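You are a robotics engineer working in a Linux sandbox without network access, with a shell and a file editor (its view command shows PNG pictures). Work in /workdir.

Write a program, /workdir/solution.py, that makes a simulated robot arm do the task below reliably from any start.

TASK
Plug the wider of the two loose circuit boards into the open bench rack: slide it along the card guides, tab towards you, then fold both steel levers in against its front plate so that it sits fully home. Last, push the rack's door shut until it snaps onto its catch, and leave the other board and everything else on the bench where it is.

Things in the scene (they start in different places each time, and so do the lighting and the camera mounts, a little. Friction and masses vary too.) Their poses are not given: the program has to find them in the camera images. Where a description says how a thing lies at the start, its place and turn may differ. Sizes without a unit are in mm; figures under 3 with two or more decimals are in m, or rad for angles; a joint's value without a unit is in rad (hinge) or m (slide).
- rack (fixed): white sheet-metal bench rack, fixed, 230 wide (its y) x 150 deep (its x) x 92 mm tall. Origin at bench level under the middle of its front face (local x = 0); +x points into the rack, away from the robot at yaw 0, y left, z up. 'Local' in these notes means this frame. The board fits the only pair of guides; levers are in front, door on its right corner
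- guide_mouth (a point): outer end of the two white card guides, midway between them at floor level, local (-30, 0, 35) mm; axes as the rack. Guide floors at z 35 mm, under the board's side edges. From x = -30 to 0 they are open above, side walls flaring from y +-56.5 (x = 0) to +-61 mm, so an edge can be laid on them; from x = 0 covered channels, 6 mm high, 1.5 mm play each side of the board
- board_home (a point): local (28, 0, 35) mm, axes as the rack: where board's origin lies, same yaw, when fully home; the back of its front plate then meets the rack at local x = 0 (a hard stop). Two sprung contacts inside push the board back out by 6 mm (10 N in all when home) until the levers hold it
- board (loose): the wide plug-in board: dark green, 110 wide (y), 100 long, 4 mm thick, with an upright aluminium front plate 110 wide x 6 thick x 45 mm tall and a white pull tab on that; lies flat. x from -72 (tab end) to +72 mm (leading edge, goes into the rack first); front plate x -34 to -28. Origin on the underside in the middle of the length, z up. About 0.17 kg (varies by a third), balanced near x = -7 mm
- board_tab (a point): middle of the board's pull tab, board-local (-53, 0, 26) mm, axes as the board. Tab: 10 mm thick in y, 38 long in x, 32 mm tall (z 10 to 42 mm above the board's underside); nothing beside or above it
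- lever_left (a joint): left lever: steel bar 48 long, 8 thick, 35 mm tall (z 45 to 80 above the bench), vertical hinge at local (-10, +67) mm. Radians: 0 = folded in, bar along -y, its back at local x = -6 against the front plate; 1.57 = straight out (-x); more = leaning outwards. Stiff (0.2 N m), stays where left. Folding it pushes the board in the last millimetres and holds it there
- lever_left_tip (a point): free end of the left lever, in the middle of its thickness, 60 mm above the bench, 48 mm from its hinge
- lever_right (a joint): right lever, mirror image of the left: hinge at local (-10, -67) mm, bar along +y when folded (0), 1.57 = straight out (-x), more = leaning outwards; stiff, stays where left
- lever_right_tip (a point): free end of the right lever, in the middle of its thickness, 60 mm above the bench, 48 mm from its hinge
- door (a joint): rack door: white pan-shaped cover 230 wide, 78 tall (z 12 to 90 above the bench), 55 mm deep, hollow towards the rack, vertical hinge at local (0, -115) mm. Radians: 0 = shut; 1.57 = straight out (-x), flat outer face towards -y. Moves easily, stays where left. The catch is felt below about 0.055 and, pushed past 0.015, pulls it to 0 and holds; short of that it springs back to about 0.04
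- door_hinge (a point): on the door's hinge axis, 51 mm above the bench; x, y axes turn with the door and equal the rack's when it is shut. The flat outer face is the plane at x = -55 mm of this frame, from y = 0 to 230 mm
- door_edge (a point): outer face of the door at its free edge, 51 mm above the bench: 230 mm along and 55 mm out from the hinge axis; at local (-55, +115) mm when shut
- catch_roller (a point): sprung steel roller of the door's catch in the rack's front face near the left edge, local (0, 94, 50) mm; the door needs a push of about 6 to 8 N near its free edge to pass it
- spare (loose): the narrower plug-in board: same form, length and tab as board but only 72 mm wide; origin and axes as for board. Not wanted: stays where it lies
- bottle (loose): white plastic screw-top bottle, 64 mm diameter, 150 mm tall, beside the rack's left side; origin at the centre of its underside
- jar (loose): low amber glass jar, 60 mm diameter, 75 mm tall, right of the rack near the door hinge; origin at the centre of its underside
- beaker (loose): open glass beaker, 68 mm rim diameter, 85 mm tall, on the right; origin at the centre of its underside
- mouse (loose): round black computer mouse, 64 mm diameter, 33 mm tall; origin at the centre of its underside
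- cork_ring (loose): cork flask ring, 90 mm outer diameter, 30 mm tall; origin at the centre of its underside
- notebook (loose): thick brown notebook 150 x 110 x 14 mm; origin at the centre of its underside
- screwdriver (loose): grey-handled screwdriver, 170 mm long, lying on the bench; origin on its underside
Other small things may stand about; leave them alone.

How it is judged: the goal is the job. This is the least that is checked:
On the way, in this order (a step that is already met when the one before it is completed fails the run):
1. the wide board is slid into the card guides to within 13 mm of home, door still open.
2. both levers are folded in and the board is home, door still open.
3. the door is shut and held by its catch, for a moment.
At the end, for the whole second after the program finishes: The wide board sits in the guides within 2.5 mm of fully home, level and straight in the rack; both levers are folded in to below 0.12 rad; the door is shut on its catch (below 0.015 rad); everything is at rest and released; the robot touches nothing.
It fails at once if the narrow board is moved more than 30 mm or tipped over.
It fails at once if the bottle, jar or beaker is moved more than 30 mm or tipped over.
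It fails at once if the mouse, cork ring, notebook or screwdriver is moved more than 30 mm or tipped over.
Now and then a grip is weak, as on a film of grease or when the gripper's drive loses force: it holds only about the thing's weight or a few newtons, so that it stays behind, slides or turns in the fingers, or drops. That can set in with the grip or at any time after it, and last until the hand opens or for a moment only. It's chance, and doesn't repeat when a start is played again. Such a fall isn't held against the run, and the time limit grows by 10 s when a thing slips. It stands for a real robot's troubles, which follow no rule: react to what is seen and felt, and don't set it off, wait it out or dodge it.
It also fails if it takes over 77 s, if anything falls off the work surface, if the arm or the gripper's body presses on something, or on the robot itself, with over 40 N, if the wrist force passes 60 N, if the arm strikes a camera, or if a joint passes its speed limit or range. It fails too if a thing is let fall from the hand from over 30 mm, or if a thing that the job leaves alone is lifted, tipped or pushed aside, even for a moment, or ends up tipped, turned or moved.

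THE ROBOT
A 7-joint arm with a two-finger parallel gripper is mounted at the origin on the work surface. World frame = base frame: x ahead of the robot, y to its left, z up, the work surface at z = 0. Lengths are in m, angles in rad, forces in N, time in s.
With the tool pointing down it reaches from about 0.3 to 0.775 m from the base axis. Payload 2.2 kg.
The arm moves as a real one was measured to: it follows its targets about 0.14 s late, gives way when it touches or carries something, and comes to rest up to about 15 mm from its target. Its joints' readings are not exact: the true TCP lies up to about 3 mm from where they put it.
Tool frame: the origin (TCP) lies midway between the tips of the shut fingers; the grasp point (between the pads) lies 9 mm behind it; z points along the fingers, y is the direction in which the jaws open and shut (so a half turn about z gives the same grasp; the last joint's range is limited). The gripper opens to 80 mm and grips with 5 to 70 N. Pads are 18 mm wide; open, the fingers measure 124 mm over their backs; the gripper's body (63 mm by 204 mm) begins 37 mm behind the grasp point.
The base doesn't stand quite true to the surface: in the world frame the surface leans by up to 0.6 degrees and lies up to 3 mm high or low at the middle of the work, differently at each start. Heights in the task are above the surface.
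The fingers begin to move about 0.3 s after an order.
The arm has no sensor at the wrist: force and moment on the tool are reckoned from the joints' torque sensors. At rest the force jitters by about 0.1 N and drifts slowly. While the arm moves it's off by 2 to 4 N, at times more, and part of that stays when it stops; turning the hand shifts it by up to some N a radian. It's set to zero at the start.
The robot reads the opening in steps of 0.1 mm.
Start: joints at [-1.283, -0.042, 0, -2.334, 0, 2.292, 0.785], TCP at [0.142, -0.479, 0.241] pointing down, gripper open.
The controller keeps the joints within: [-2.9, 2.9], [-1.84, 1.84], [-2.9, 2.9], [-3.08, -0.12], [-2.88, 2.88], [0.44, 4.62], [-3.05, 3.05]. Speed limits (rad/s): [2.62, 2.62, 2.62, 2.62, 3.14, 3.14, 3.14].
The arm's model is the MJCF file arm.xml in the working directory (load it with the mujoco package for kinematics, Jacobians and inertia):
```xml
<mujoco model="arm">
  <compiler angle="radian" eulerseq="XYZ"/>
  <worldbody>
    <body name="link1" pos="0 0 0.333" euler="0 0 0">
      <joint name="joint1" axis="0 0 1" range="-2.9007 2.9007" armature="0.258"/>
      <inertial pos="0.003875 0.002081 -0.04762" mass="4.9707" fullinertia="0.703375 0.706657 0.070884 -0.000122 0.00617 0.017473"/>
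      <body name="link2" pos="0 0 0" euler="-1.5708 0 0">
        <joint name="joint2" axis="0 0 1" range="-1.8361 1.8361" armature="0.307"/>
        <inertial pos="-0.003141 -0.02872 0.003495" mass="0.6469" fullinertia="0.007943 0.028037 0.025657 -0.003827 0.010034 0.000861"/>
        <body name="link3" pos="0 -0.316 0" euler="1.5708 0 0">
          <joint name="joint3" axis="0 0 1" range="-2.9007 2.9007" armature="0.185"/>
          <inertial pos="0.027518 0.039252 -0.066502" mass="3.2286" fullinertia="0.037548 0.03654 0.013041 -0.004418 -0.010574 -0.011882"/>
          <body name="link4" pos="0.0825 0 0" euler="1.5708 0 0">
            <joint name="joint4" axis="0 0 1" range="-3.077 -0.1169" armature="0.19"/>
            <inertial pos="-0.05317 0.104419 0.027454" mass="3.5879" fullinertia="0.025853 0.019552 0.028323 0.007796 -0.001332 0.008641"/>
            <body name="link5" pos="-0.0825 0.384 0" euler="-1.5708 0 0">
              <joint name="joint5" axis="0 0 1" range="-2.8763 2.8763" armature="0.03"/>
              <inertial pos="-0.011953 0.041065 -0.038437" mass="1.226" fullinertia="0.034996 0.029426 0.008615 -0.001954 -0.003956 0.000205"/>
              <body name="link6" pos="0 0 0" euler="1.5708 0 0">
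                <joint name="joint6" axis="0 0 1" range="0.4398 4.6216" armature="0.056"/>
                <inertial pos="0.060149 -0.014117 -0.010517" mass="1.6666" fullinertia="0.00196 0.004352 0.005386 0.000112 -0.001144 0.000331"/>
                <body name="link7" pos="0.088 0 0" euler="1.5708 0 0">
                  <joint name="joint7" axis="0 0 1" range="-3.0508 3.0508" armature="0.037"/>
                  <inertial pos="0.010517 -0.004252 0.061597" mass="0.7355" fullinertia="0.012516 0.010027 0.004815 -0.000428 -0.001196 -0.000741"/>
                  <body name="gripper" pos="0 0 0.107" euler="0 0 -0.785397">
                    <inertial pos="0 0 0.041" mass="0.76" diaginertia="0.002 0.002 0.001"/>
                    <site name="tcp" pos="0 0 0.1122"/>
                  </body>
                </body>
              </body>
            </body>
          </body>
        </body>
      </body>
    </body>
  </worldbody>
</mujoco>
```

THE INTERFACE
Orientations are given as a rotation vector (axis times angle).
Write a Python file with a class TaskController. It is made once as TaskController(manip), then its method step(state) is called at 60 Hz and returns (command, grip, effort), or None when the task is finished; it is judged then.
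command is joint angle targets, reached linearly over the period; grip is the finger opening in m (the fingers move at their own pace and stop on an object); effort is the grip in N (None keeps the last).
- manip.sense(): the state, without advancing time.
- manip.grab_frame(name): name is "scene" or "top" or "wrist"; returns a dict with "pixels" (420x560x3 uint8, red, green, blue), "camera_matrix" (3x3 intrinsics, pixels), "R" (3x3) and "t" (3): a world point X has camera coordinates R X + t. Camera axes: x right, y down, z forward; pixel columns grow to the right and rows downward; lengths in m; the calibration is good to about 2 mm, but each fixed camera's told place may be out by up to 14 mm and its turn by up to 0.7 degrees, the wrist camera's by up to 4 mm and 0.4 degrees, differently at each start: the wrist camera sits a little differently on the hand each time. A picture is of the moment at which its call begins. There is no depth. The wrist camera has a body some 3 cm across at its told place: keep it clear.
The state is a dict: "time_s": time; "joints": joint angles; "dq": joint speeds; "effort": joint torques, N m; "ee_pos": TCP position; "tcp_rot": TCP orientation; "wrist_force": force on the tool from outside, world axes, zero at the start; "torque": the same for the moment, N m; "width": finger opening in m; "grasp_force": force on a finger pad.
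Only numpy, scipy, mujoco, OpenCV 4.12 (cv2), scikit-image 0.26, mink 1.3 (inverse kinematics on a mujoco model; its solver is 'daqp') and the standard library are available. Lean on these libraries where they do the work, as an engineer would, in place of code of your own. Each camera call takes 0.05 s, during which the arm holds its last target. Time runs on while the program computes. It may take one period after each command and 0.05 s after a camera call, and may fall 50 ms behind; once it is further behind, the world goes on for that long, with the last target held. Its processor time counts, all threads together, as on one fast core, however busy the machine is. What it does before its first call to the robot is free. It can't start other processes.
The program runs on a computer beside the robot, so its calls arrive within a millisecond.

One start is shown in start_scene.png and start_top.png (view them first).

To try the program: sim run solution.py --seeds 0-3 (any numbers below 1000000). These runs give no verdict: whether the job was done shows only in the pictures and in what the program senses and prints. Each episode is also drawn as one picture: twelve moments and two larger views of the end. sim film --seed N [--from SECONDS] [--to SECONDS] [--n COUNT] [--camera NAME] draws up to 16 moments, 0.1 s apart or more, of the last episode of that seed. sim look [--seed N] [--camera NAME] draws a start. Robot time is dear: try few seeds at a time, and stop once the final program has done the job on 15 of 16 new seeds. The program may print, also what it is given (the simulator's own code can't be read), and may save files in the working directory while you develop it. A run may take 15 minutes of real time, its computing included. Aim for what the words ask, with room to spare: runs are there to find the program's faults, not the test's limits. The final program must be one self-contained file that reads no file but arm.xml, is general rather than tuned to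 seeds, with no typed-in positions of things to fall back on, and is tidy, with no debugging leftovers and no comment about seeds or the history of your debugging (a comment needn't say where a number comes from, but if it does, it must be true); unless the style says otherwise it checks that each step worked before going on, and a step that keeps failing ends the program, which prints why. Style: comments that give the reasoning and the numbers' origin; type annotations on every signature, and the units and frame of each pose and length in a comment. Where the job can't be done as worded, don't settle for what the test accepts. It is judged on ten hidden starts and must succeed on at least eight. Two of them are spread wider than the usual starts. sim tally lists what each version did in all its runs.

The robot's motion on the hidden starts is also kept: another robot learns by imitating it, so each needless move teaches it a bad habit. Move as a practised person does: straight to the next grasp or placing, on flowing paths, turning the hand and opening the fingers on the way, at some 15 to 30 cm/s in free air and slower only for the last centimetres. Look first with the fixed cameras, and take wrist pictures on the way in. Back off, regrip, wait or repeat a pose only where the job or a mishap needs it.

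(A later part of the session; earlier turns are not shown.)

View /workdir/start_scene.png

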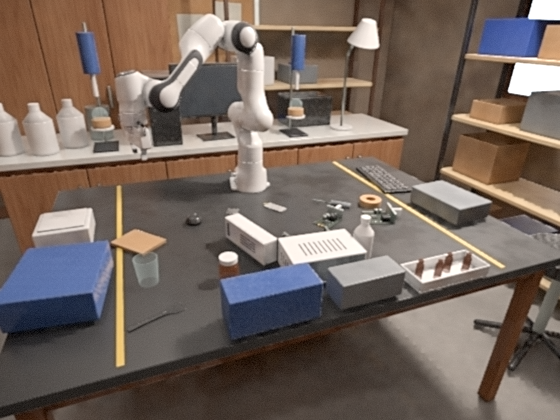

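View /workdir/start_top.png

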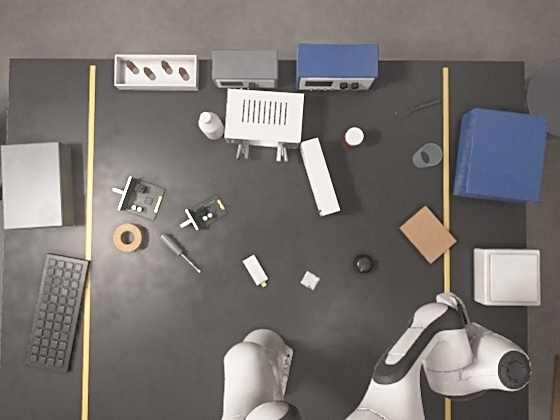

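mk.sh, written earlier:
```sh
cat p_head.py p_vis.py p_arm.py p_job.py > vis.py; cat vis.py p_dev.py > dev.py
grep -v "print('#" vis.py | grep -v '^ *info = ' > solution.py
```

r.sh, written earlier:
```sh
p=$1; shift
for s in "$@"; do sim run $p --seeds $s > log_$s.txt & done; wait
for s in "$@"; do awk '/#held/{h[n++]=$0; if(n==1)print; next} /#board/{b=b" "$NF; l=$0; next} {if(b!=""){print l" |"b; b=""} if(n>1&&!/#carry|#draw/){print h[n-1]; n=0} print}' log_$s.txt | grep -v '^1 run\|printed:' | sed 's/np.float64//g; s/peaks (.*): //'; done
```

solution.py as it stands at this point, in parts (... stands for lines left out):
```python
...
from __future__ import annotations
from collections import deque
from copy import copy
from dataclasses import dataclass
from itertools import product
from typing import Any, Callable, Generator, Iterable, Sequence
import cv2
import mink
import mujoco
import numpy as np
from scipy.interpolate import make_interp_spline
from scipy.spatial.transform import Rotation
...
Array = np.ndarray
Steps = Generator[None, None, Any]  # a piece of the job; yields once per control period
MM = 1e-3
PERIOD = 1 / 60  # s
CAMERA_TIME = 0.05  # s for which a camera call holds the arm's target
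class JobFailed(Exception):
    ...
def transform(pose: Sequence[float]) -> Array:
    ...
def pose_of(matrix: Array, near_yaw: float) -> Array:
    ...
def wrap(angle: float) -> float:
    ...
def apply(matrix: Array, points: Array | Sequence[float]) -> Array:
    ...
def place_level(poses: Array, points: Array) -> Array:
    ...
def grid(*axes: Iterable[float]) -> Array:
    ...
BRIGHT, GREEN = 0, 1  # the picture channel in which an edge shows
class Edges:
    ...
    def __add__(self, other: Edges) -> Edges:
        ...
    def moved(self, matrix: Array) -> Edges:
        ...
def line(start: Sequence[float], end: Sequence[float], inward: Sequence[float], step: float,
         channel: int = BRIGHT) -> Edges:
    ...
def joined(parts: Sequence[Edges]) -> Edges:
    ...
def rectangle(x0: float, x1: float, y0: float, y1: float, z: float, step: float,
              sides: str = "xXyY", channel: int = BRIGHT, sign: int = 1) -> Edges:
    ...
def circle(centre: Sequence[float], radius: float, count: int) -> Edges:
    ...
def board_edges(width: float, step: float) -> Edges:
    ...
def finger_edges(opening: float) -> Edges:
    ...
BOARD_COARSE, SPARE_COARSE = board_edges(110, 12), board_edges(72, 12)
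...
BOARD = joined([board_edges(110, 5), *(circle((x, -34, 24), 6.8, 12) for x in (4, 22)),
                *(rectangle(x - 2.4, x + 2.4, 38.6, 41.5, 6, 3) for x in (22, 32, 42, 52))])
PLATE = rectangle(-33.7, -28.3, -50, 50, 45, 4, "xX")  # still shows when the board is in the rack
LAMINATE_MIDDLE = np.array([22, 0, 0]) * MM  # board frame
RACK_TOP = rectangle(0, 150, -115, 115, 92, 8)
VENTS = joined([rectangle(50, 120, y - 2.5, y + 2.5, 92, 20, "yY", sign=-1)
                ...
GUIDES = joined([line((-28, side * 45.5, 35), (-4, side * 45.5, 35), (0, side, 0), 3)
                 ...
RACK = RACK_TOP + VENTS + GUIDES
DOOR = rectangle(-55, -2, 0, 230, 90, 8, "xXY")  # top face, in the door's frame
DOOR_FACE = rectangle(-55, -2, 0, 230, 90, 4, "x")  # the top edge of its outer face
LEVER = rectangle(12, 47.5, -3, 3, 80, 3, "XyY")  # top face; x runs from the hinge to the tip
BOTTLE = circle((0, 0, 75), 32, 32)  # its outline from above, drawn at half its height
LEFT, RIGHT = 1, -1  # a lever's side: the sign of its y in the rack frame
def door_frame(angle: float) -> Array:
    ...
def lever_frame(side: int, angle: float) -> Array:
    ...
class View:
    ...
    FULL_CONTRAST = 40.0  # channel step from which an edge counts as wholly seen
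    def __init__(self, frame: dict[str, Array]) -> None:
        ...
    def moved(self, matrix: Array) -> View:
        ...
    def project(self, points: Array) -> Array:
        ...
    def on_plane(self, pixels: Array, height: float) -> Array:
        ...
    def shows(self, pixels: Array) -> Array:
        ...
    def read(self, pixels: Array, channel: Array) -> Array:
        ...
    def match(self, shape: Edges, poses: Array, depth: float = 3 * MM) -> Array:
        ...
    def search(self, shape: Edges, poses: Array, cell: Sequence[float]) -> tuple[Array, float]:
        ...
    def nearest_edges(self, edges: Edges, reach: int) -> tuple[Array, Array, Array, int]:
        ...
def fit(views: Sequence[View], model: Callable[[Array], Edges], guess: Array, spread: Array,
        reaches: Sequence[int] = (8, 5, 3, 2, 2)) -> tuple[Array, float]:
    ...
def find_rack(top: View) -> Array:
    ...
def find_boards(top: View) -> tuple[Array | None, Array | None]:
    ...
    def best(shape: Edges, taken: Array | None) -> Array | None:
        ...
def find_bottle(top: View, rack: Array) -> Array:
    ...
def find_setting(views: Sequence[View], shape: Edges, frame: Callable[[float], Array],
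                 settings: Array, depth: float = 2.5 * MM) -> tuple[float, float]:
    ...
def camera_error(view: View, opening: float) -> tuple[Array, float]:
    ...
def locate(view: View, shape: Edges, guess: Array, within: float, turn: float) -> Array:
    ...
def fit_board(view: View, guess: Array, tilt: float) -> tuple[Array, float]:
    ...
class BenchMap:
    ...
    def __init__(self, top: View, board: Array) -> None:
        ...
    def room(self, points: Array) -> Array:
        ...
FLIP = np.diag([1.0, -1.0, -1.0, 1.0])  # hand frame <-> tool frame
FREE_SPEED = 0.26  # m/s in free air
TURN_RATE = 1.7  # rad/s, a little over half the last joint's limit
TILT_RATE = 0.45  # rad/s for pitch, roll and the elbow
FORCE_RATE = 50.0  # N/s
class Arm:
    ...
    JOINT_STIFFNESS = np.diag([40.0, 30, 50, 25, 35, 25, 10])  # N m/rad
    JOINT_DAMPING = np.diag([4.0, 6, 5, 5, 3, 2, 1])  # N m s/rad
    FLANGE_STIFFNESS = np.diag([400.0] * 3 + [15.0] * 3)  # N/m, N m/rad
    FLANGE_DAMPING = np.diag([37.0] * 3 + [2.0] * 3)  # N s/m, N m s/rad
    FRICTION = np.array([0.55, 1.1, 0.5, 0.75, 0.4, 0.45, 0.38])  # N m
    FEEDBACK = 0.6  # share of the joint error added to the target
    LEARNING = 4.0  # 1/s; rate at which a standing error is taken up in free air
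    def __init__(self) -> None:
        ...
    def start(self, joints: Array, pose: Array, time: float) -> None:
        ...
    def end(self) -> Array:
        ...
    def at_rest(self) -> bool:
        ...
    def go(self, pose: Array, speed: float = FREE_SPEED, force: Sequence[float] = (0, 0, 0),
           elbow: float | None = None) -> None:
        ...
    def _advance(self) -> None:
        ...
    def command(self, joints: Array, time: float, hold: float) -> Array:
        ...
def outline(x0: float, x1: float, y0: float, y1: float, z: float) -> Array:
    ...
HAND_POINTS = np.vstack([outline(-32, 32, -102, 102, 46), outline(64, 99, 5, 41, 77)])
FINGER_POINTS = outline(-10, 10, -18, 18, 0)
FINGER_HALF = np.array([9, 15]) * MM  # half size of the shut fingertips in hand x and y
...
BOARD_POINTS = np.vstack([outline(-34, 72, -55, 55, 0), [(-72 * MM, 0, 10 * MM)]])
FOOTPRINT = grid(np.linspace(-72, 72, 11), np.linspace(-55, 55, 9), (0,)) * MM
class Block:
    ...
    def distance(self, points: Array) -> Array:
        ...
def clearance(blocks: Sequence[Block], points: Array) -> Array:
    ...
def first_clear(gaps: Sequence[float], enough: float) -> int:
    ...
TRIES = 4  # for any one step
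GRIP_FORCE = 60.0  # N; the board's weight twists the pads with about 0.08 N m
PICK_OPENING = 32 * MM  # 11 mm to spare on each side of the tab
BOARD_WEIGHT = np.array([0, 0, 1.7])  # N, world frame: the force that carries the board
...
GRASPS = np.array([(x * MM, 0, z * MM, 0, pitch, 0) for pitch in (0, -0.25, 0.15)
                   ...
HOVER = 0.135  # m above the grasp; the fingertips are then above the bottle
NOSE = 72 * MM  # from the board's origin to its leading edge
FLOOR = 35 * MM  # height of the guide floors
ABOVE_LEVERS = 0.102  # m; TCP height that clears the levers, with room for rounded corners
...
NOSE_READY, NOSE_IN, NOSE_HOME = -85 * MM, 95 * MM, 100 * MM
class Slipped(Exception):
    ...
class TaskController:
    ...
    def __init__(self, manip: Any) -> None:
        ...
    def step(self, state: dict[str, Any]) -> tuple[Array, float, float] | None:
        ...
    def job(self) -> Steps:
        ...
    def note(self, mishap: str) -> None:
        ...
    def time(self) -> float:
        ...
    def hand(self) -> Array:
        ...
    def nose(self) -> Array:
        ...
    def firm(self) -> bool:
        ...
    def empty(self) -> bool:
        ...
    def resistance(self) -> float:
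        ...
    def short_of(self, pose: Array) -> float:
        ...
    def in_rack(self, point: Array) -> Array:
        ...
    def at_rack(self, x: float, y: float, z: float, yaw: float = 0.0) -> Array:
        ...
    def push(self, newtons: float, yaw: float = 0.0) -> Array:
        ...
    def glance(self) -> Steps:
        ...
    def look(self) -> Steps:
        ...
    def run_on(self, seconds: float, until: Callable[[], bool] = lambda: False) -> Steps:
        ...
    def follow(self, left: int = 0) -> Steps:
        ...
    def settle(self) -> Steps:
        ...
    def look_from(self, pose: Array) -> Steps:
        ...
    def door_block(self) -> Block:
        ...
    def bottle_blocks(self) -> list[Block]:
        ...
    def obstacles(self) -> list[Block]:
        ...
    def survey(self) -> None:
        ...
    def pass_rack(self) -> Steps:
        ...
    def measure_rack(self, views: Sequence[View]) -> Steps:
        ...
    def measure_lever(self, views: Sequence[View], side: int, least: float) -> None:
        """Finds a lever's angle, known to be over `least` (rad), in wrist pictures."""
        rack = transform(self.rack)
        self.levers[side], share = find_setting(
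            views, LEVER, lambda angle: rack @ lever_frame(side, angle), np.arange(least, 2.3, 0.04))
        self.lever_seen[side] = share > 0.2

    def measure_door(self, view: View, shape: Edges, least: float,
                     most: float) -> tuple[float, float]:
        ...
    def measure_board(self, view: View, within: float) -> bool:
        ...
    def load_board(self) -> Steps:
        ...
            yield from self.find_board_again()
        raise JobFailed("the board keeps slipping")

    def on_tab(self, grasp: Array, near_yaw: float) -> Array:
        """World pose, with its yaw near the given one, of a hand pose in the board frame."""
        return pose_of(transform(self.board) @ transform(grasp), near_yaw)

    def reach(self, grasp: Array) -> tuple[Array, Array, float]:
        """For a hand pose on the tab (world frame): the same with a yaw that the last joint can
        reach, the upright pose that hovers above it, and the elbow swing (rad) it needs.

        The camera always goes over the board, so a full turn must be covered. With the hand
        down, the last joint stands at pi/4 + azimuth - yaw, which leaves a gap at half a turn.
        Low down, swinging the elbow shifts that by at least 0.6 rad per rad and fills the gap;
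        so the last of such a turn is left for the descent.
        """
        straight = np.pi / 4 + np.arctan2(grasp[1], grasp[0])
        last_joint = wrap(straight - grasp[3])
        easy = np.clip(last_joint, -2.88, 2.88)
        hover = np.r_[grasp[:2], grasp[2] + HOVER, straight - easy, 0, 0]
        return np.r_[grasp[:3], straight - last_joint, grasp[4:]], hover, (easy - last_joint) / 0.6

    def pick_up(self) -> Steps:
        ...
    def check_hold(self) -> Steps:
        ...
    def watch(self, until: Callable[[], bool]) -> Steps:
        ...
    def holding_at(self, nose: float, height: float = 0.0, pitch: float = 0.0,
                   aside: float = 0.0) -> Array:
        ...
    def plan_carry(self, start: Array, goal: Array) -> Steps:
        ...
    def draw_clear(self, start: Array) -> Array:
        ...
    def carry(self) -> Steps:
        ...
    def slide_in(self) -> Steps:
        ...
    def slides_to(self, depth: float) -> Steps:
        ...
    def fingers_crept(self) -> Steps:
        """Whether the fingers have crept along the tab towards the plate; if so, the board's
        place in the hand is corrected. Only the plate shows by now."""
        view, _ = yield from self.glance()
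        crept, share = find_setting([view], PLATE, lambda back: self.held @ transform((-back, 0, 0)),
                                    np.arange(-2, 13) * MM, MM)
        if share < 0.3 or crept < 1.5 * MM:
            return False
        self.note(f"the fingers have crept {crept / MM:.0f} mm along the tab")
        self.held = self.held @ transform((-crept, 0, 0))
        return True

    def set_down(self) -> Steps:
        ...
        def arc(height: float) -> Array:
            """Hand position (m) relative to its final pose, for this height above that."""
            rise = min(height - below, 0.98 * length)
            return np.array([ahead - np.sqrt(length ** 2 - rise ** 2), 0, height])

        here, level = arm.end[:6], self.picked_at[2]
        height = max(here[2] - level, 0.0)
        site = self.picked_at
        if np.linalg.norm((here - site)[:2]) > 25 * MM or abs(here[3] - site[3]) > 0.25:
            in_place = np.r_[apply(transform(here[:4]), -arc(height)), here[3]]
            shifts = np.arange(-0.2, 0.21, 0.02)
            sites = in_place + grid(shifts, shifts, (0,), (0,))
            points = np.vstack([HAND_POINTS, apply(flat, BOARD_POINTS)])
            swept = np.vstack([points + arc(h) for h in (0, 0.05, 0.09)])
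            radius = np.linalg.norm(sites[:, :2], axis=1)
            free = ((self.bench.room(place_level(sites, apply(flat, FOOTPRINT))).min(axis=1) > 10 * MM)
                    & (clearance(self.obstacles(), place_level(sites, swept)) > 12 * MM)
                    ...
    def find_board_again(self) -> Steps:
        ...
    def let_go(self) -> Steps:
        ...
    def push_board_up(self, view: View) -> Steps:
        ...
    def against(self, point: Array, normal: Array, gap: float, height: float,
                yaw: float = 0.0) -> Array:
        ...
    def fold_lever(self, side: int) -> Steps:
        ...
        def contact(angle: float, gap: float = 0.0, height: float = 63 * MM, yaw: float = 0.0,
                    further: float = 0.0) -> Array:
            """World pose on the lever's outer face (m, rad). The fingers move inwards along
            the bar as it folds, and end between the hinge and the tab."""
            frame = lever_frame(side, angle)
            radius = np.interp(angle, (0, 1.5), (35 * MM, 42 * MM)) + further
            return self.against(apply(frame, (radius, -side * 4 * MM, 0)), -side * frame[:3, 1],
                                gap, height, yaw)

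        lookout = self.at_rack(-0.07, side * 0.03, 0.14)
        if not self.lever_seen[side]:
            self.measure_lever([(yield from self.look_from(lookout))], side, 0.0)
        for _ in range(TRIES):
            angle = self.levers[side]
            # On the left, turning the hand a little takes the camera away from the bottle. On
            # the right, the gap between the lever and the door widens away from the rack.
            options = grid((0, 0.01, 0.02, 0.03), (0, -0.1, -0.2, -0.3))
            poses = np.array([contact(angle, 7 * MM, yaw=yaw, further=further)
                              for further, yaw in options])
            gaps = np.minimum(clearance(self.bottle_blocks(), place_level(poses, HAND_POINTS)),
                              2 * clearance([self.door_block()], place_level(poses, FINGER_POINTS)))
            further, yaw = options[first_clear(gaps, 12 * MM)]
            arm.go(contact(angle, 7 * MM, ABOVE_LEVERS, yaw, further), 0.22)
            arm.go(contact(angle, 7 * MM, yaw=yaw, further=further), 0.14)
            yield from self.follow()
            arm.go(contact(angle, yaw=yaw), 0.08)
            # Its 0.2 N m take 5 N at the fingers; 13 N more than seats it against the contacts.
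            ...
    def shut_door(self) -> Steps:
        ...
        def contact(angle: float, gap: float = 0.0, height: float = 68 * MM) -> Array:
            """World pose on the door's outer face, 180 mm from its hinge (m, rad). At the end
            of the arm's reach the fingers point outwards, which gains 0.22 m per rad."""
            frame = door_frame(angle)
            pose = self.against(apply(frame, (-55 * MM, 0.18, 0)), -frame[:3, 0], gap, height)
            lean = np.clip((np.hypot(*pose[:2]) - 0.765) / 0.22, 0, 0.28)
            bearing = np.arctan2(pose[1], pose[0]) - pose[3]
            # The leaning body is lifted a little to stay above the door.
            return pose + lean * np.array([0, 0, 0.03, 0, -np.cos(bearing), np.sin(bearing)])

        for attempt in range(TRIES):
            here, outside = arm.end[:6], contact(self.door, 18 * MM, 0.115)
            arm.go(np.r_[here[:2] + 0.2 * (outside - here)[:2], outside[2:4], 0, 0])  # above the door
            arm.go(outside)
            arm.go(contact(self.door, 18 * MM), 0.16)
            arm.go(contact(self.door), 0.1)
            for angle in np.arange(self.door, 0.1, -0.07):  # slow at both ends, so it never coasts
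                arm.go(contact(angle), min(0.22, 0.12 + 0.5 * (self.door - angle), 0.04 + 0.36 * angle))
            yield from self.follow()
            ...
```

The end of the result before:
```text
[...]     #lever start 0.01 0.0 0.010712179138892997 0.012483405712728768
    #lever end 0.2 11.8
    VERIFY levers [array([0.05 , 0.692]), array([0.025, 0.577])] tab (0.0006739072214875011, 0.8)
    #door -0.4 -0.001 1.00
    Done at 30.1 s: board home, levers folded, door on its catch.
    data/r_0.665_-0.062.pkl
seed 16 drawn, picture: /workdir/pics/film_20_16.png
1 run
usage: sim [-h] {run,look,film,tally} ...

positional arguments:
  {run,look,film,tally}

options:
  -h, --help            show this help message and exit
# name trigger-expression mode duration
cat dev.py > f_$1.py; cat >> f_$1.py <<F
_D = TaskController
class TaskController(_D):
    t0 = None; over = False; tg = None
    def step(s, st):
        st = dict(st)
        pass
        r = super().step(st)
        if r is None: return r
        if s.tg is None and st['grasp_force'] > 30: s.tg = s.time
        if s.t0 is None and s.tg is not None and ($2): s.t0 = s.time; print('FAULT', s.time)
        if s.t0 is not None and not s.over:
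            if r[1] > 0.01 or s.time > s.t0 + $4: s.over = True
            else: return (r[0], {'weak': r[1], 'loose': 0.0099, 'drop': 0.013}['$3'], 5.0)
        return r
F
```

```bash
cd /workdir && python - <<'E'
s=open('p_job.py').read()
def rep(a,b):
    global s
    assert s.count(a)==1,a
    s=s.replace(a,b)
rep("""        self.levers[side], share = find_setting(
            views, LEVER, lambda angle: rack @ lever_frame(side, angle), np.arange(least, 2.3, 0.04))
""","""        self.levers[side], share = find_setting(views, LEVER,
                                                lambda angle: rack @ lever_frame(side, angle),
                                                np.arange(least, 2.3, 0.04))
""")
rep("""        crept, share = find_setting([view], PLATE, lambda back: self.held @ transform((-back, 0, 0)),
""","""        crept, share = find_setting([view], PLATE, lambda d: self.held @ transform((-d, 0, 0)),
""")
rep("""            free = ((self.bench.room(place_level(sites, apply(flat, FOOTPRINT))).min(axis=1) > 10 * MM)
""","""            room = self.bench.room(place_level(sites, apply(flat, FOOTPRINT))).min(axis=1)
            free = ((room > 10 * MM)
""")
rep("""            arm.go(np.r_[here[:2] + 0.2 * (outside - here)[:2], outside[2:4], 0, 0])  # above the door
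""","""            # It gains height first, to pass above the door.
            arm.go(np.r_[here[:2] + 0.2 * (outside - here)[:2], outside[2:4], 0, 0])
""")
rep("""                arm.go(contact(angle), min(0.22, 0.12 + 0.5 * (self.door - angle), 0.04 + 0.36 * angle))
""","""                speed = min(0.22, 0.12 + 0.5 * (self.door - angle), 0.04 + 0.36 * angle)  # m/s
                arm.go(contact(angle), speed)
""")
rep("""    def reach(self, grasp: Array)""","""    @staticmethod
    def reach(grasp: Array)""")
rep("# Its 0.2 N m take 5 N at the fingers; 13 N more than seats it against the contacts.","# Its 0.2 N m take 5 N at the fingers; 13 N is ample to seat it against the contacts.")
open('p_job.py','w').write(s)
E
sh mk.sh; awk 'length>100' solution.py; sed 's/- 0.765) \/ 0.22/- 0.58) \/ 0.22/' dev.py > f_lean.py; diff dev.py f_lean.py; sh r.sh f_lean.py 35
```

```text
1314c1314
<             lean = np.clip((np.hypot(*pose[:2]) - 0.765) / 0.22, 0, 0.28)
---
>             lean = np.clip((np.hypot(*pose[:2]) - 0.58) / 0.22, 0, 0.28)
seed 35: ran (23.58 s, 0.32 s of it while the program computed)
  {'wrist_N': 20.14, 'joint_speed': 0.36}
    #cam [([2.7, 2.5, 1.9], 0.86), ([2.3, 2.2, 0.7], 0.3), ([2.8, 2.6, 2.1], 0.81), ([2.8, 2.6, 2.1], 0.77)]
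    #rack [ 0.5995 -0.1377  0.0005  0.1763  0.0004  0.0032] 0.73 [-0.0046 -0.0005  0.0005 -0.0071  0.0004  0.0032]
    #lever seen 1.65 0.87
    #lever seen 1.75 0.65
    #board 3.55 [0.4459 0.1017 0.0011 1.6433] 0.97 | 0.97
    #grasp 0.047178279397137576 [-0.054  0.     0.021  0.     0.     0.   ] 0.0
    #held 5.32 [ 0.0547  0.0002 -0.022   0.0003 -0.0037 -0.0023] 0.61 0.00969 60
    #board 4.45 [0.4446 0.1035 0.0023 1.6536] 0.83 | 0.93 0.91 0.84 0.83
    #draw 0.10539302952828097 (0.0, 0.0)
    #carry (0.065, array([-0.1,  0. ,  0.5]), (0.029667427906816982), (0.0), (2.5650027712717014))
    #held 7.60 [ 0.0545  0.0001 -0.0223  0.0012 -0.0033 -0.0021] 0.66 0.00969 60
    #crept 0.1 0.50
    #in [ 0.0201 -0.0004  0.0342  0.0055  0.0003 -0.0056] -0.5020440399242042
    #lever start 0.0 -0.1 0.008866288876531491 0.017157454813996113
    #lever end -0.3 12.3
    #lever start 0.0 0.0 0.02928995273571311 0.02928995273571311
    #lever end -1.1 12.2
    VERIFY levers [array([0.024, 0.846]), array([-0.002,  0.577])] tab (-0.00046926779379579336, 0.7)
    #door -1.7 -0.010 0.43
    Done at 22.2 s: board home, levers folded, door on its catch.
    data/r_0.600_-0.138.pkl
seed 35 drawn, picture: /workdir/pics/film_29_35.png
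```

View /workdir/pics/film_29_35.png

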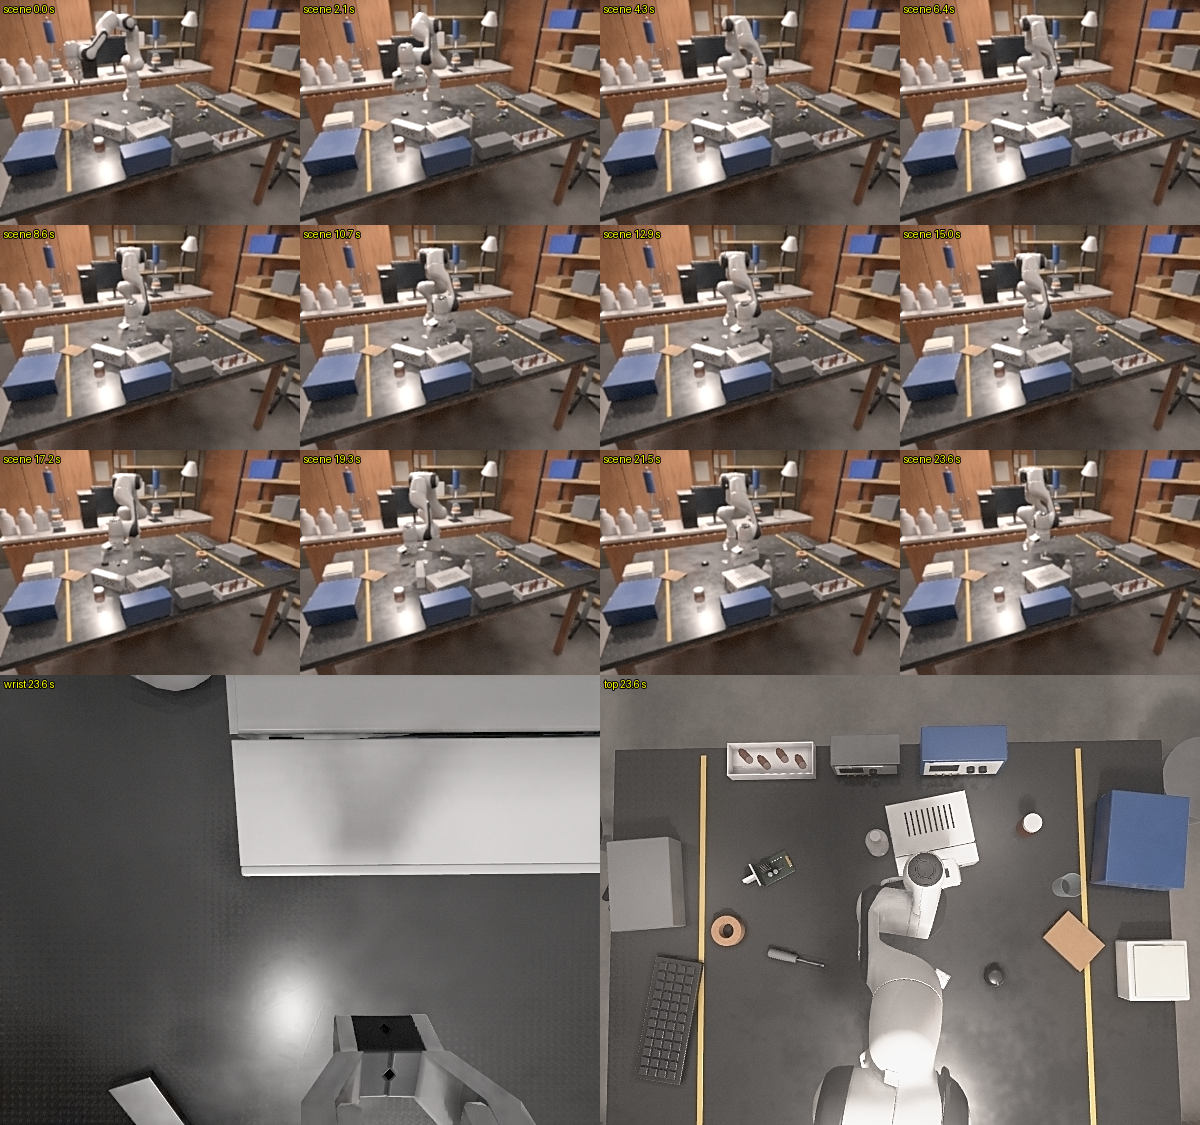

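```bash
cd /workdir && cat p_dev.py | head -40; python - <<'E'
import pickle,numpy as np
from scipy.spatial.transform import Rotation as R
d=pickle.load(open('data/r_0.600_-0.138.pkl','rb'))
print(type(d), d.keys() if isinstance(d,dict) else len(d))
E
```

```bash
cd /workdir && sh r.sh solution.py 100 101 102 103; sim tally | tail -3
```

```text


import pickle, time as _t
np.set_printoptions(precision=4, suppress=True, linewidth=160)
_TC = TaskController
class _M:
    def __init__(s, m): s.m = m; s.fr = []
    def sense(s): return s.m.sense()
    def grab_frame(s, n):
        st = s.m.sense(); f = s.m.grab_frame(n); g = dict(f); g['st'] = st; g['name'] = n; s.fr.append(g); return f
class TaskController(_TC):
    def __init__(s, m):
        super().__init__(_M(m)); s.log = []
    def shut_door(s):
        v = yield from s.look_from(s.at_rack(-0.075, -0.02, 0.15))
        T = transform(s.rack)
        print('VERIFY levers', [np.round(find_setting([v], LEVER, lambda a: T @ lever_frame(d, a), np.arange(-.1, .5, .02), MM), 3) for d in (1, -1)],
              'tab', find_setting([v], rectangle(-72, 0, -5, 5, 42, 1, 'x'), lambda d: T @ transform((.028 - d, 0, FLOOR)), np.arange(-4, 20) * MM, MM))
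        yield from super().shut_door()
    def step(s, st):
        try:
            r = super().step(st)
        except Exception:
            import traceback; traceback.print_exc(); print(traceback.format_exc()); r = None
        if r is None or st['time_s'] > 74:
            n = 'data/r_%.3f_%.3f.pkl' % tuple(s.rack[:2]); print(n)
            pickle.dump((s.log, s.manip.fr, dict(rack=s.rack, shift=s.camera_shift, held=s.held, board=s.board)), open(n, 'wb')); return None
        s.log.append((s.state, r[0].copy(), r[1], s.arm.smooth.copy(), s.arm.plan[0].copy(), s.arm.bias.copy()))
        return r
<class 'tuple'> 3
```

```text
seed 100: ran (22.6 s, 0.18 s of it while the program computed)
  {'wrist_N': 24.02, 'joint_speed': 0.26}
    Done at 21.2 s: board home, levers folded, door on its catch.
seed 100 drawn, picture: /workdir/pics/film_33_100.png
seed 101: ran (23.35 s, 0.2 s of it while the program computed)
  {'wrist_N': 20.95, 'joint_speed': 0.56}
    Done at 22.0 s: board home, levers folded, door on its catch.
seed 101 drawn, picture: /workdir/pics/film_32_101.png
seed 102: ran (24.01 s, 0.17 s of it while the program computed)
  {'wrist_N': 23.08, 'joint_speed': 0.33}
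    Done at 22.7 s: board home, levers folded, door on its catch.
seed 102 drawn, picture: /workdir/pics/film_31_102.png
seed 103: stopped at 5.07 s: the arm or the gripper's body pressed on something with over 40 N (gripper body/arm wrist3 on bottle_c3) (5.07 s, 0.94 s of it while the program computed)
  {'wrist_N': 41.54, 'joint_speed': 0.35}
seed 103 drawn, picture: /workdir/pics/film_30_103.png
version 20, f_c.py: 1 runs, on seeds 34; peak wrist force 23 N, highest fall 0 mm, largest shift of a thing to be left alone 0 mm
version 21, f_lean.py: 1 runs, on seeds 35; peak wrist force 20 N, highest fall 0 mm, largest shift of a thing to be left alone 0 mm
version 22, solution.py as it stands: 4 runs, on seeds 100-103; peak wrist force 42 N, highest fall 0 mm, largest shift of a thing to be left alone 18 mm
```

View /workdir/pics/film_30_103.png

```bash
cd /workdir && sh r.sh dev.py 103; python - <<'E'
import pickle,numpy as np
from scipy.spatial.transform import Rotation as R
np.set_printoptions(precision=3,suppress=True)
d=pickle.load(open('data/r_0.600_-0.138.pkl','rb'))
for l in d[0][::20]:
    if l[0]['time_s']>16.5: print(round(l[0]['time_s'],1), l[0]['ee_pos'], R.from_rotvec(l[0]['tcp_rot']).as_matrix()[:,2])
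E
```

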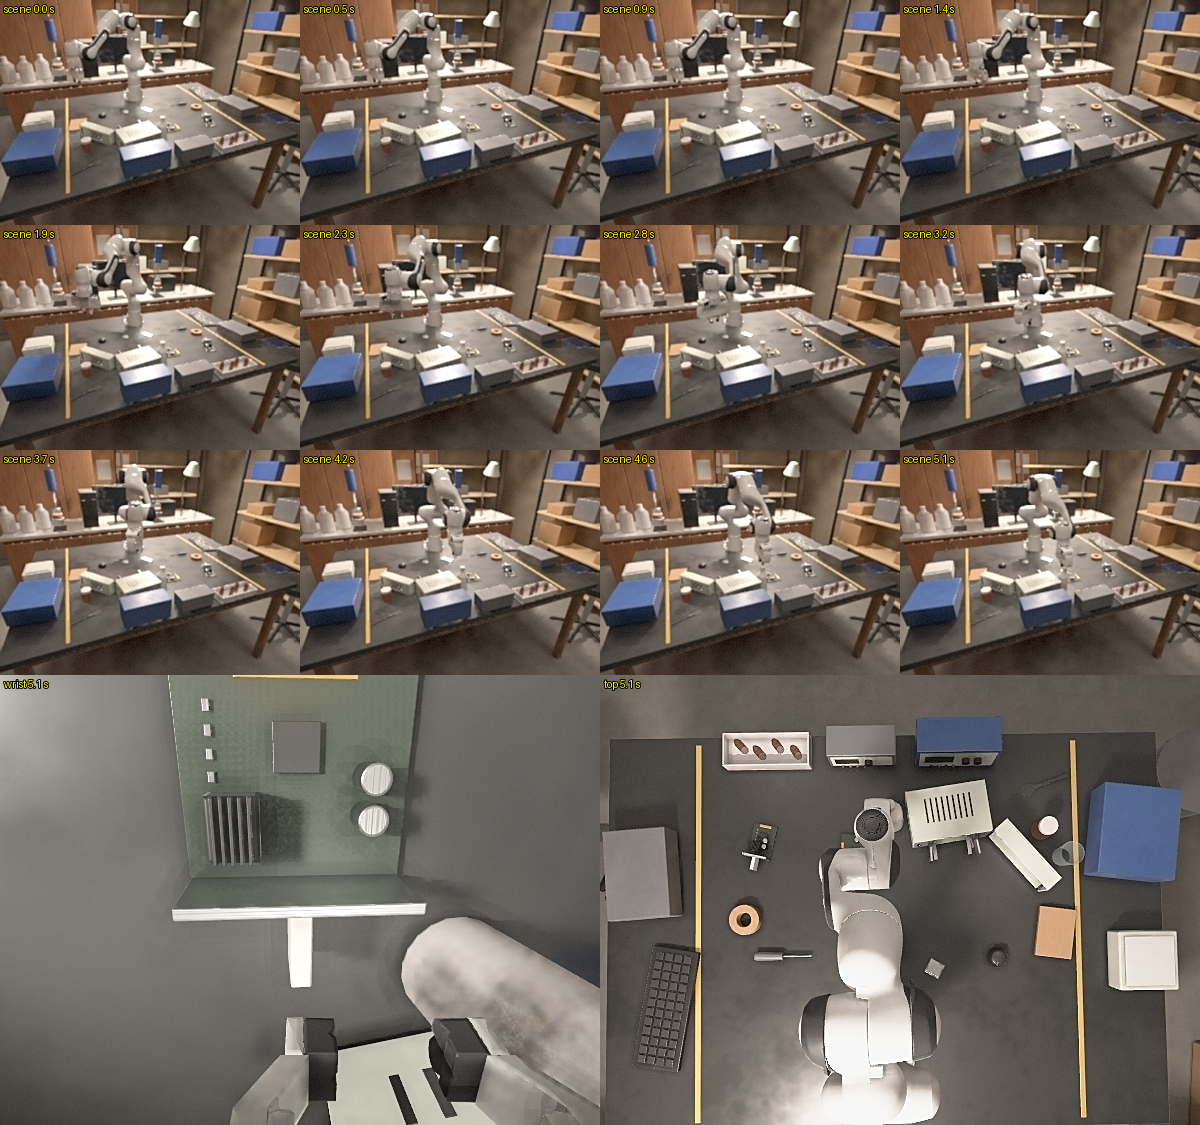

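```text
seed 103: stopped at 4.93 s: the arm or the gripper's body pressed on something with over 40 N (gripper body/arm wrist3 on bottle_c3) (4.93 s, 0.81 s of it while the program computed)
  {'wrist_N': 41.42, 'joint_speed': 0.34}
    #cam [([1.6, 3.2, -0.5], 0.69), ([1.7, 3.3, -0.6], 0.61), ([1.6, 3.3, -0.5], 0.83), ([1.7, 3.3, -0.5], 0.84)]
    #rack [ 0.6084 -0.2048 -0.0004  0.1389  0.0001  0.0002] 0.81 [-0.0011 -0.0264 -0.0004 -0.0057  0.0001  0.0002]
    #lever seen 1.65 0.79
    #lever seen 1.61 0.67
    #board 3.89 [ 0.5857  0.0563 -0.002   1.5176] 0.94 | 0.94
    #grasp 0.0 [-0.054  0.     0.021  0.     0.     0.   ] 0.0
    #board 4.69 [ 0.5837  0.0584 -0.0027  1.5229] 0.77 | 0.75 0.84 0.83 0.77
seed 103 drawn, picture: /workdir/pics/film_34_103.png
16.6 [ 0.527 -0.171  0.149] [-0.002  0.004 -1.   ]
16.9 [ 0.53  -0.206  0.135] [ 0.002 -0.002 -1.   ]
17.3 [ 0.535 -0.292  0.122] [ 0.07  -0.053 -0.996]
17.6 [ 0.538 -0.379  0.124] [ 0.156 -0.129 -0.979]
17.9 [ 0.541 -0.438  0.106] [ 0.21  -0.178 -0.961]
18.3 [ 0.531 -0.428  0.075] [ 0.213 -0.176 -0.961]
18.6 [ 0.489 -0.393  0.074] [ 0.164 -0.135 -0.977]
18.9 [ 0.458 -0.358  0.069] [ 0.019 -0.017 -1.   ]
19.3 [ 0.431 -0.291  0.068] [-0.002  0.001 -1.   ]
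19.6 [ 0.428 -0.22   0.069] [ 0.     0.001 -1.   ]
19.9 [ 0.453 -0.152  0.069] [ 0.002  0.001 -1.   ]
20.3 [ 0.485 -0.112  0.07 ] [ 0.001  0.002 -1.   ]
20.6 [ 0.508 -0.095  0.069] [ 0.001 -0.    -1.   ]
20.9 [ 0.518 -0.089  0.069] [-0.007 -0.001 -1.   ]
21.3 [ 0.527 -0.085  0.07 ] [-0.005 -0.003 -1.   ]
21.6 [ 0.526 -0.085  0.071] [ 0.013 -0.005 -1.   ]
21.9 [ 0.508 -0.087  0.121] [ 0.003 -0.004 -1.   ]
```

```bash
cd /workdir && ls; ls pics | head -80; ls data | head -60; sim look --help
```

```text
an.py
arm.xml
data
dev.py
ex0.py
ex1.py
f_a.py
f_b.py
f_c.py
f_d.py
f_lean.py
idn.py
log_100.txt
log_101.txt
log_102.txt
log_103.txt
log_11.txt
log_15.txt
log_16.txt
log_17.txt
log_19.txt
log_20.txt
log_21.txt
log_24.txt
log_26.txt
log_28.txt
log_29.txt
log_30.txt
log_32.txt
log_34.txt
log_35.txt
log_38.txt
log_39.txt
log_41.txt
log_45.txt
log_46.txt
looks
m.png
m2.png
mk.sh
mkf.sh
o_a
o_b
o_c
o_d
p_arm.py
p_dev.py
p_head.py
p_job.py
p_vis.py
pics
r.sh
sh.py
sh2.py
solution.py
start_scene.png
start_top.png
t_arm.py
t_b.py
t_c.py
t_f.py
t_f2.py
t_ik.py
t_ik2.py
t_m.py
t_p.py
t_top.py
t_w.py
u.py
vis.py
vis0.py
film_10_32.png
film_11_46.png
film_12_15.png
film_13_39.png
film_14_17.png
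film_15_11.png
film_16_19.png
film_17_26.png
film_18_28.png
film_19_21.png
film_20_16.png
film_21_24.png
film_22_29.png
film_23_24.png
film_24_20.png
film_25_30.png
film_26_41.png
film_27_34.png
film_28_45.png
film_29_35.png
film_30_103.png
film_31_102.png
film_32_101.png
film_33_100.png
film_34_103.png
film_4_3.png
film_5_3.png
film_6_39.png
film_7_15.png
film_8_32.png
film_9_38.png
look_1.png
look_10.png
look_11.png
look_12.png
look_13.png
look_14.png
look_15.png
look_16.png
look_17.png
look_18.png
look_19.png
look_2.png
look_20.png
look_21.png
look_22.png
look_23.png
look_24.png
look_25.png
look_26.png
look_27.png
look_28.png
look_29.png
look_3.png
look_30.png
look_31.png
look_32.png
look_33.png
look_34.png
look_35.png
look_36.png
look_37.png
look_38.png
look_39.png
look_4.png
look_40.png
look_41.png
look_42.png
look_43.png
look_44.png
look_45.png
look_46.png
look_47.png
look_48.png
look_49.png
look_5.png
look_50.png
look_51.png
look_52.png
look_53.png
ex1.pkl
lay.pkl
r_0.547_-0.161.pkl
r_0.550_-0.076.pkl
r_0.554_-0.094.pkl
r_0.557_-0.156.pkl
r_0.569_-0.067.pkl
r_0.569_-0.071.pkl
r_0.570_-0.051.pkl
r_0.570_-0.065.pkl
r_0.570_0.009.pkl
r_0.570_0.010.pkl
r_0.571_-0.062.pkl
r_0.586_0.019.pkl
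r_0.589_-0.093.pkl
r_0.600_-0.138.pkl
r_0.602_-0.041.pkl
r_0.610_-0.141.pkl
r_0.628_-0.004.pkl
r_0.632_-0.112.pkl
r_0.634_-0.073.pkl
r_0.637_-0.008.pkl
r_0.640_-0.099.pkl
r_0.644_-0.093.pkl
r_0.650_-0.080.pkl
r_0.665_-0.062.pkl
s_1799213190.070.pkl
s_1799213190.073.pkl
s_1799213190.100.pkl
usage: sim look [-h] [--seed SEED] [--camera CAMERA]

options:
  -h, --help       show this help message and exit
  --seed SEED
  --camera CAMERA
```

```bash
cd /workdir && cat u.py t_top.py t_p.py; ls looks | head -70; time sim look --seed 103 --camera top; nproc
```

```text
import numpy as np, pickle, glob, cv2
np.set_printoptions(precision=4,suppress=True,linewidth=160)
def bp(f,u,v,z):
    c=-f['R'].T@f['t']; d=f['R'].T@np.linalg.solve(f['camera_matrix'],[u,v,1.]); return c+d*(z-c[2])/d[2]
def pj(f,X):
    Y=(np.atleast_2d(X)@f['R'].T+f['t'])@f['camera_matrix'].T; return Y[:,:2]/Y[:,2:]
from u import *
from vis import *
import time,sys
f0=pickle.load(open(sorted(glob.glob('data/s_*'))[0],'rb'))['top']
def draw(im,v,e,c,s=2):
    for p in v.project(e.points): cv2.circle(im,(int((p[0]+.5)*s),int((p[1]+.5)*s)),1,c,-1)
if __name__=='__main__':
  o=[]
  for s in range(10,50):
    f=dict(f0);im=cv2.imread(f'looks/{s}.png');f['pixels']=im[:,:,::-1].copy()
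    t=time.time();v=View(f);r=find_rack(v);t1=time.time();b,sp=find_boards(v);t2=time.time();sb=v.match(BOARD_COARSE,b[None,:4])[0];ss=v.match(SPARE_COARSE,sp[None,:4])[0];bo=find_bottle(v,r)
    T=transform(r);d,sd=find_angle([v],DOOR,lambda a:T@door_frame(a),np.arange(1.2,2.9,.02))
    t3=time.time()
    s2=v.match(SPARE_COARSE,b[None,:4])[0]
    print(s,r[[0,1,3]],'b',b[[0,1,3]],'%.2f (%.2f) %.2f'%(sb,s2,ss),'bot',apply(np.linalg.inv(T),bo)[:2],'door %.2f %.2f'%(d,sd),'t %.3f %.3f %.3f'%(t1-t,t2-t1,t3-t2))
    im=cv2.resize(im,None,fx=2,fy=2)
    for e,c in ((RACK.moved(T),(0,0,255)),(BOARD.moved(transform(b)),(0,0,255)),(SPARE_COARSE.moved(transform(sp)),(255,100,0)),(BOTTLE.moved(transform(bo)),(0,0,255)),(DOOR.moved(T@door_frame(d)),(0,0,255))):draw(im,v,e,c)
    o.append(cv2.resize(im[170:560,170:810],None,fx=.6,fy=.6,interpolation=cv2.INTER_AREA))
  cv2.imwrite('m.png',np.vstack([np.hstack(o[i:i+5]) for i in range(0,40,5)]))
from t_top import *
import os
if not os.path.exists('data/lay.pkl'):
    L={}
    for s in range(10,50):
        f=dict(f0);f['pixels']=cv2.imread(f'looks/{s}.png')[:,:,::-1].copy();v=View(f);r=find_rack(v);b,sp=find_boards(v);T=transform(r)
        L[s]=(r,b,sp,find_bottle(v,r),find_angle([v],DOOR,lambda a:T@door_frame(a),np.arange(1.2,2.9,.02))[0])
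    pickle.dump(L,open('data/lay.pkl','wb'))
for s,l in pickle.load(open('data/lay.pkl','rb')).items():
    c=TaskController(None);c.rack,c.board,c.spare,c.bottle,c.door=l;c.levers={1:1.85,-1:1.85};c.held=transform(-GRASP)
    g,e=c.grasp_pose();print(s,'clear %.3f elbow %.2f yaw %.2f'%(clearance(c.obstacles(),apply(transform(g),HAND_POINTS)),e,g[3]),end=' ')
    t=time.time();n=len(list(c.plan_carry(g,c.holding_at(-.085,.014))))
10.png
11.png
12.png
13.png
14.png
15.png
16.png
17.png
18.png
19.png
20.png
21.png
22.png
23.png
24.png
25.png
26.png
27.png
28.png
29.png
30.png
31.png
32.png
33.png
34.png
35.png
36.png
37.png
38.png
39.png
40.png
41.png
42.png
43.png
44.png
45.png
46.png
47.png
48.png
49.png
w10.png
w11.png
w12.png
w13.png
w14.png
w15.png
w16.png
w17.png
w18.png
w19.png
w20.png
w21.png
w22.png
w23.png
w24.png
w25.png
w26.png
w27.png
w28.png
w29.png
w30.png
w31.png
w32.png
w33.png
w34.png
w35.png
w36.png
w37.png
w38.png
w39.png
picture: /workdir/pics/look_78.png
4

real	0m0.245s
user	0m0.037s
sys	0m0.001s
```

```bash
cd /workdir && for s in 103 $(seq 200 599); do p=$(sim look --seed $s --camera top | awk '{print $2}'); mv $p looks/$s.png; done
cat > t_s.py <<'E'
from u import *
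from vis import *
import time
f0=pickle.load(open(sorted(glob.glob('data/s_*'))[0],'rb'))['top']
class M:
    def __init__(s,seed): s.f=dict(f0); s.f['pixels']=cv2.imread(f'looks/{seed}.png')[:,:,::-1].copy()
    def grab_frame(s,n): return s.f
    def sense(s): return dict(joints=np.array([-1.283,-.042,0,-2.334,0,2.292,.785]),time_s=0,ee_pos=np.array([.142,-.479,.241]),tcp_rot=np.array([np.pi,0,0]))
if __name__=='__main__':
  L={}
  for s in [103,*range(200,600)]:
    c=TaskController(M(s)); t=time.process_time()
    try: c.survey()
    except JobFailed as e: print(s,e); continue
    t=time.process_time()-t
    v=c.bench.top
    c.levers={1:1.8,-1:1.8}
    gaps=clearance(c.obstacles(),np.array([apply(transform(c.on_tab(g,0)),HAND_POINTS) for g in GRASPS]))
    sb=v.match(BOARD_COARSE,c.board[None,:4])[0]; ss=v.match(SPARE_COARSE,c.spare[None,:4])[0] if c.spare is not None else 0
    L[s]=dict(rack=c.rack,board=c.board,spare=c.spare,bottle=c.bottle,door=c.door,gaps=gaps,sb=sb,ss=ss,t=t)
    if gaps[0]<.012 or sb<.55 or ss<.5 or t>.8: print(s,'gap0 %.0f best %.0f'%(gaps[0]*1e3,gaps.max()*1e3),'%.2f %.2f t %.2f'%(sb,ss,t),'bottle',apply(np.linalg.inv(transform(c.board)),c.bottle)[:2]*1e3, 'tab', c.in_rack(apply(transform(c.board),(-.054,0,0)))[:2]*1e3, round(wrap(c.board[3]-c.rack[3]),2))
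  pickle.dump(L,open('data/lay2.pkl','wb'))
E
python t_s.py
```

```text
103 gap0 0 best 0 0.79 0.75 t 0.77 bottle [-84.5779 -98.2048] tab [  1.7541 217.0547] 1.37
204 gap0 6 best 16 0.78 0.77 t 0.24 bottle [-149.8317   66.6783] tab [-53.8904 213.8457] -2.95
208 gap0 25 best 26 0.54 0.64 t 0.23 bottle [ -55.4351 -158.003 ] tab [ 53.8972 331.7506] 0.01
229 gap0 8 best 20 0.78 0.75 t 0.33 bottle [  63.8089 -167.3817] tab [-111.6795  174.0915] 0.95
230 gap0 0 best 0 0.74 0.76 t 0.28 bottle [-41.8479 121.1729] tab [181.2064 193.4768] 1.88
238 gap0 51 best 70 0.75 0.63 t 0.83 bottle [ 133.3615 -130.4883] tab [-76.7784 337.7694] -0.2
265 gap0 0 best 5 0.78 0.77 t 0.41 bottle [ -20.011  -131.6777] tab [-73.0364 217.0816] 0.92
269 gap0 12 best 22 0.77 0.75 t 0.50 bottle [-116.2252  133.5553] tab [ 50.2551 306.3866] 2.98
276 gap0 6 best 19 0.75 0.73 t 0.29 bottle [-123.2896  -82.8489] tab [-26.9254 189.8745] 2.02
286 gap0 0 best 0 0.77 0.78 t 0.38 bottle [-89.0881 115.4314] tab [-54.8384 216.9821] -2.21
287 gap0 2 best 6 0.74 0.71 t 0.41 bottle [  -5.2411 -175.2143] tab [-97.9255 155.5032] 1.41
297 gap0 0 best 0 0.75 0.74 t 0.30 bottle [ -98.6688 -102.9793] tab [-63.8493 150.7651] 2.17
322 gap0 3 best 7 0.75 0.76 t 0.33 bottle [  14.0711 -161.7337] tab [-95.8118 154.2458] 1.26
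329 gap0 12 best 21 0.75 0.76 t 0.28 bottle [ 11.9661 129.6199] tab [-47.9608 233.4127] -1.58
339 gap0 58 best 72 0.80 0.00 t 0.24 bottle [-234.7359  -69.701 ] tab [-101.2951  189.1581] 2.66
357 gap0 158 best 171 0.77 0.00 t 0.21 bottle [ 216.2356 -132.9397] tab [-180.1627  310.4923] -0.03
371 gap0 94 best 134 0.71 0.75 t 0.98 bottle [166.2142 251.0152] tab [-175.7539  393.2266] -1.58
385 gap0 10 best 11 0.78 0.71 t 0.31 bottle [ -76.3589 -143.627 ] tab [-36.6426 250.3996] 1.05
402 gap0 64 best 79 0.80 0.78 t 0.82 bottle [ 207.5142 -316.0557] tab [-149.4867  507.9149] -0.09
404 gap0 4 best 17 0.80 0.78 t 0.46 bottle [-121.4037   50.1011] tab [ 34.3989 239.9538] 2.68
426 gap0 0 best 0 0.72 0.71 t 0.22 bottle [ -56.523  -130.4685] tab [-23.6445 249.5495] 0.93
437 gap0 3 best 19 0.75 0.74 t 0.42 bottle [  3.5208 125.8559] tab [127.7332 287.487 ] 3.07
439 gap0 4 best 5 0.77 0.74 t 0.23 bottle [-50.3762 135.922 ] tab [-12.6333 289.5298] -2.56
460 gap0 2 best 12 0.77 0.73 t 0.23 bottle [-109.4756 -127.0247] tab [  5.0974 288.2417] 0.92
476 gap0 125 best 135 0.79 0.00 t 0.17 bottle [-193.1137 -217.1277] tab [-168.9178  289.7167] 1.62
481 gap0 0 best 2 0.76 0.75 t 0.32 bottle [-104.0691   73.3972] tab [120.6959 235.3261] 1.95
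493 gap0 0 best 0 0.77 0.71 t 0.35 bottle [-203.1807   13.673 ] tab [-58.8953 179.6566] 3.13
498 gap0 0 best 0 0.74 0.75 t 0.29 bottle [-78.3973 -93.9377] tab [  7.3054 258.3179] 0.66
526 gap0 237 best 247 0.78 0.00 t 0.42 bottle [-357.3279  124.2429] tab [-136.5927  405.0283] 2.72
545 gap0 3 best 4 0.78 0.80 t 0.22 bottle [ -29.2302 -136.2353] tab [131.2455 278.5982] -0.85
550 the wide board is not to be seen in the top picture
551 gap0 8 best 20 0.79 0.78 t 0.23 bottle [-123.9985  -47.2596] tab [-35.0017 182.2288] 2.37
557 gap0 0 best 0 0.76 0.74 t 0.37 bottle [   2.2192 -172.1513] tab [-85.9118 103.5212] 1.61
561 gap0 0 best 9 0.76 0.75 t 0.36 bottle [-112.5839   65.8435] tab [ -1.395  230.0801] -3.03
571 gap0 276 best 288 0.80 0.00 t 0.25 bottle [ 264.6283 -260.0818] tab [-322.2769  349.6258] 0.22
572 gap0 11 best 24 0.75 0.70 t 0.33 bottle [-195.0797 -141.5613] tab [-96.698   95.4508] 2.7
584 gap0 0 best 7 0.75 0.76 t 0.25 bottle [-10.1889 125.6465] tab [ 39.0325 298.2638] -2.46
592 gap0 111 best 116 0.81 0.77 t 0.81 bottle [-239.7551 -123.7927] tab [-136.0107  265.7022] 2.12
596 gap0 301 best 330 0.78 0.00 t 0.68 bottle [374.3484 -41.6938] tab [-237.106  487.137] -0.75
```

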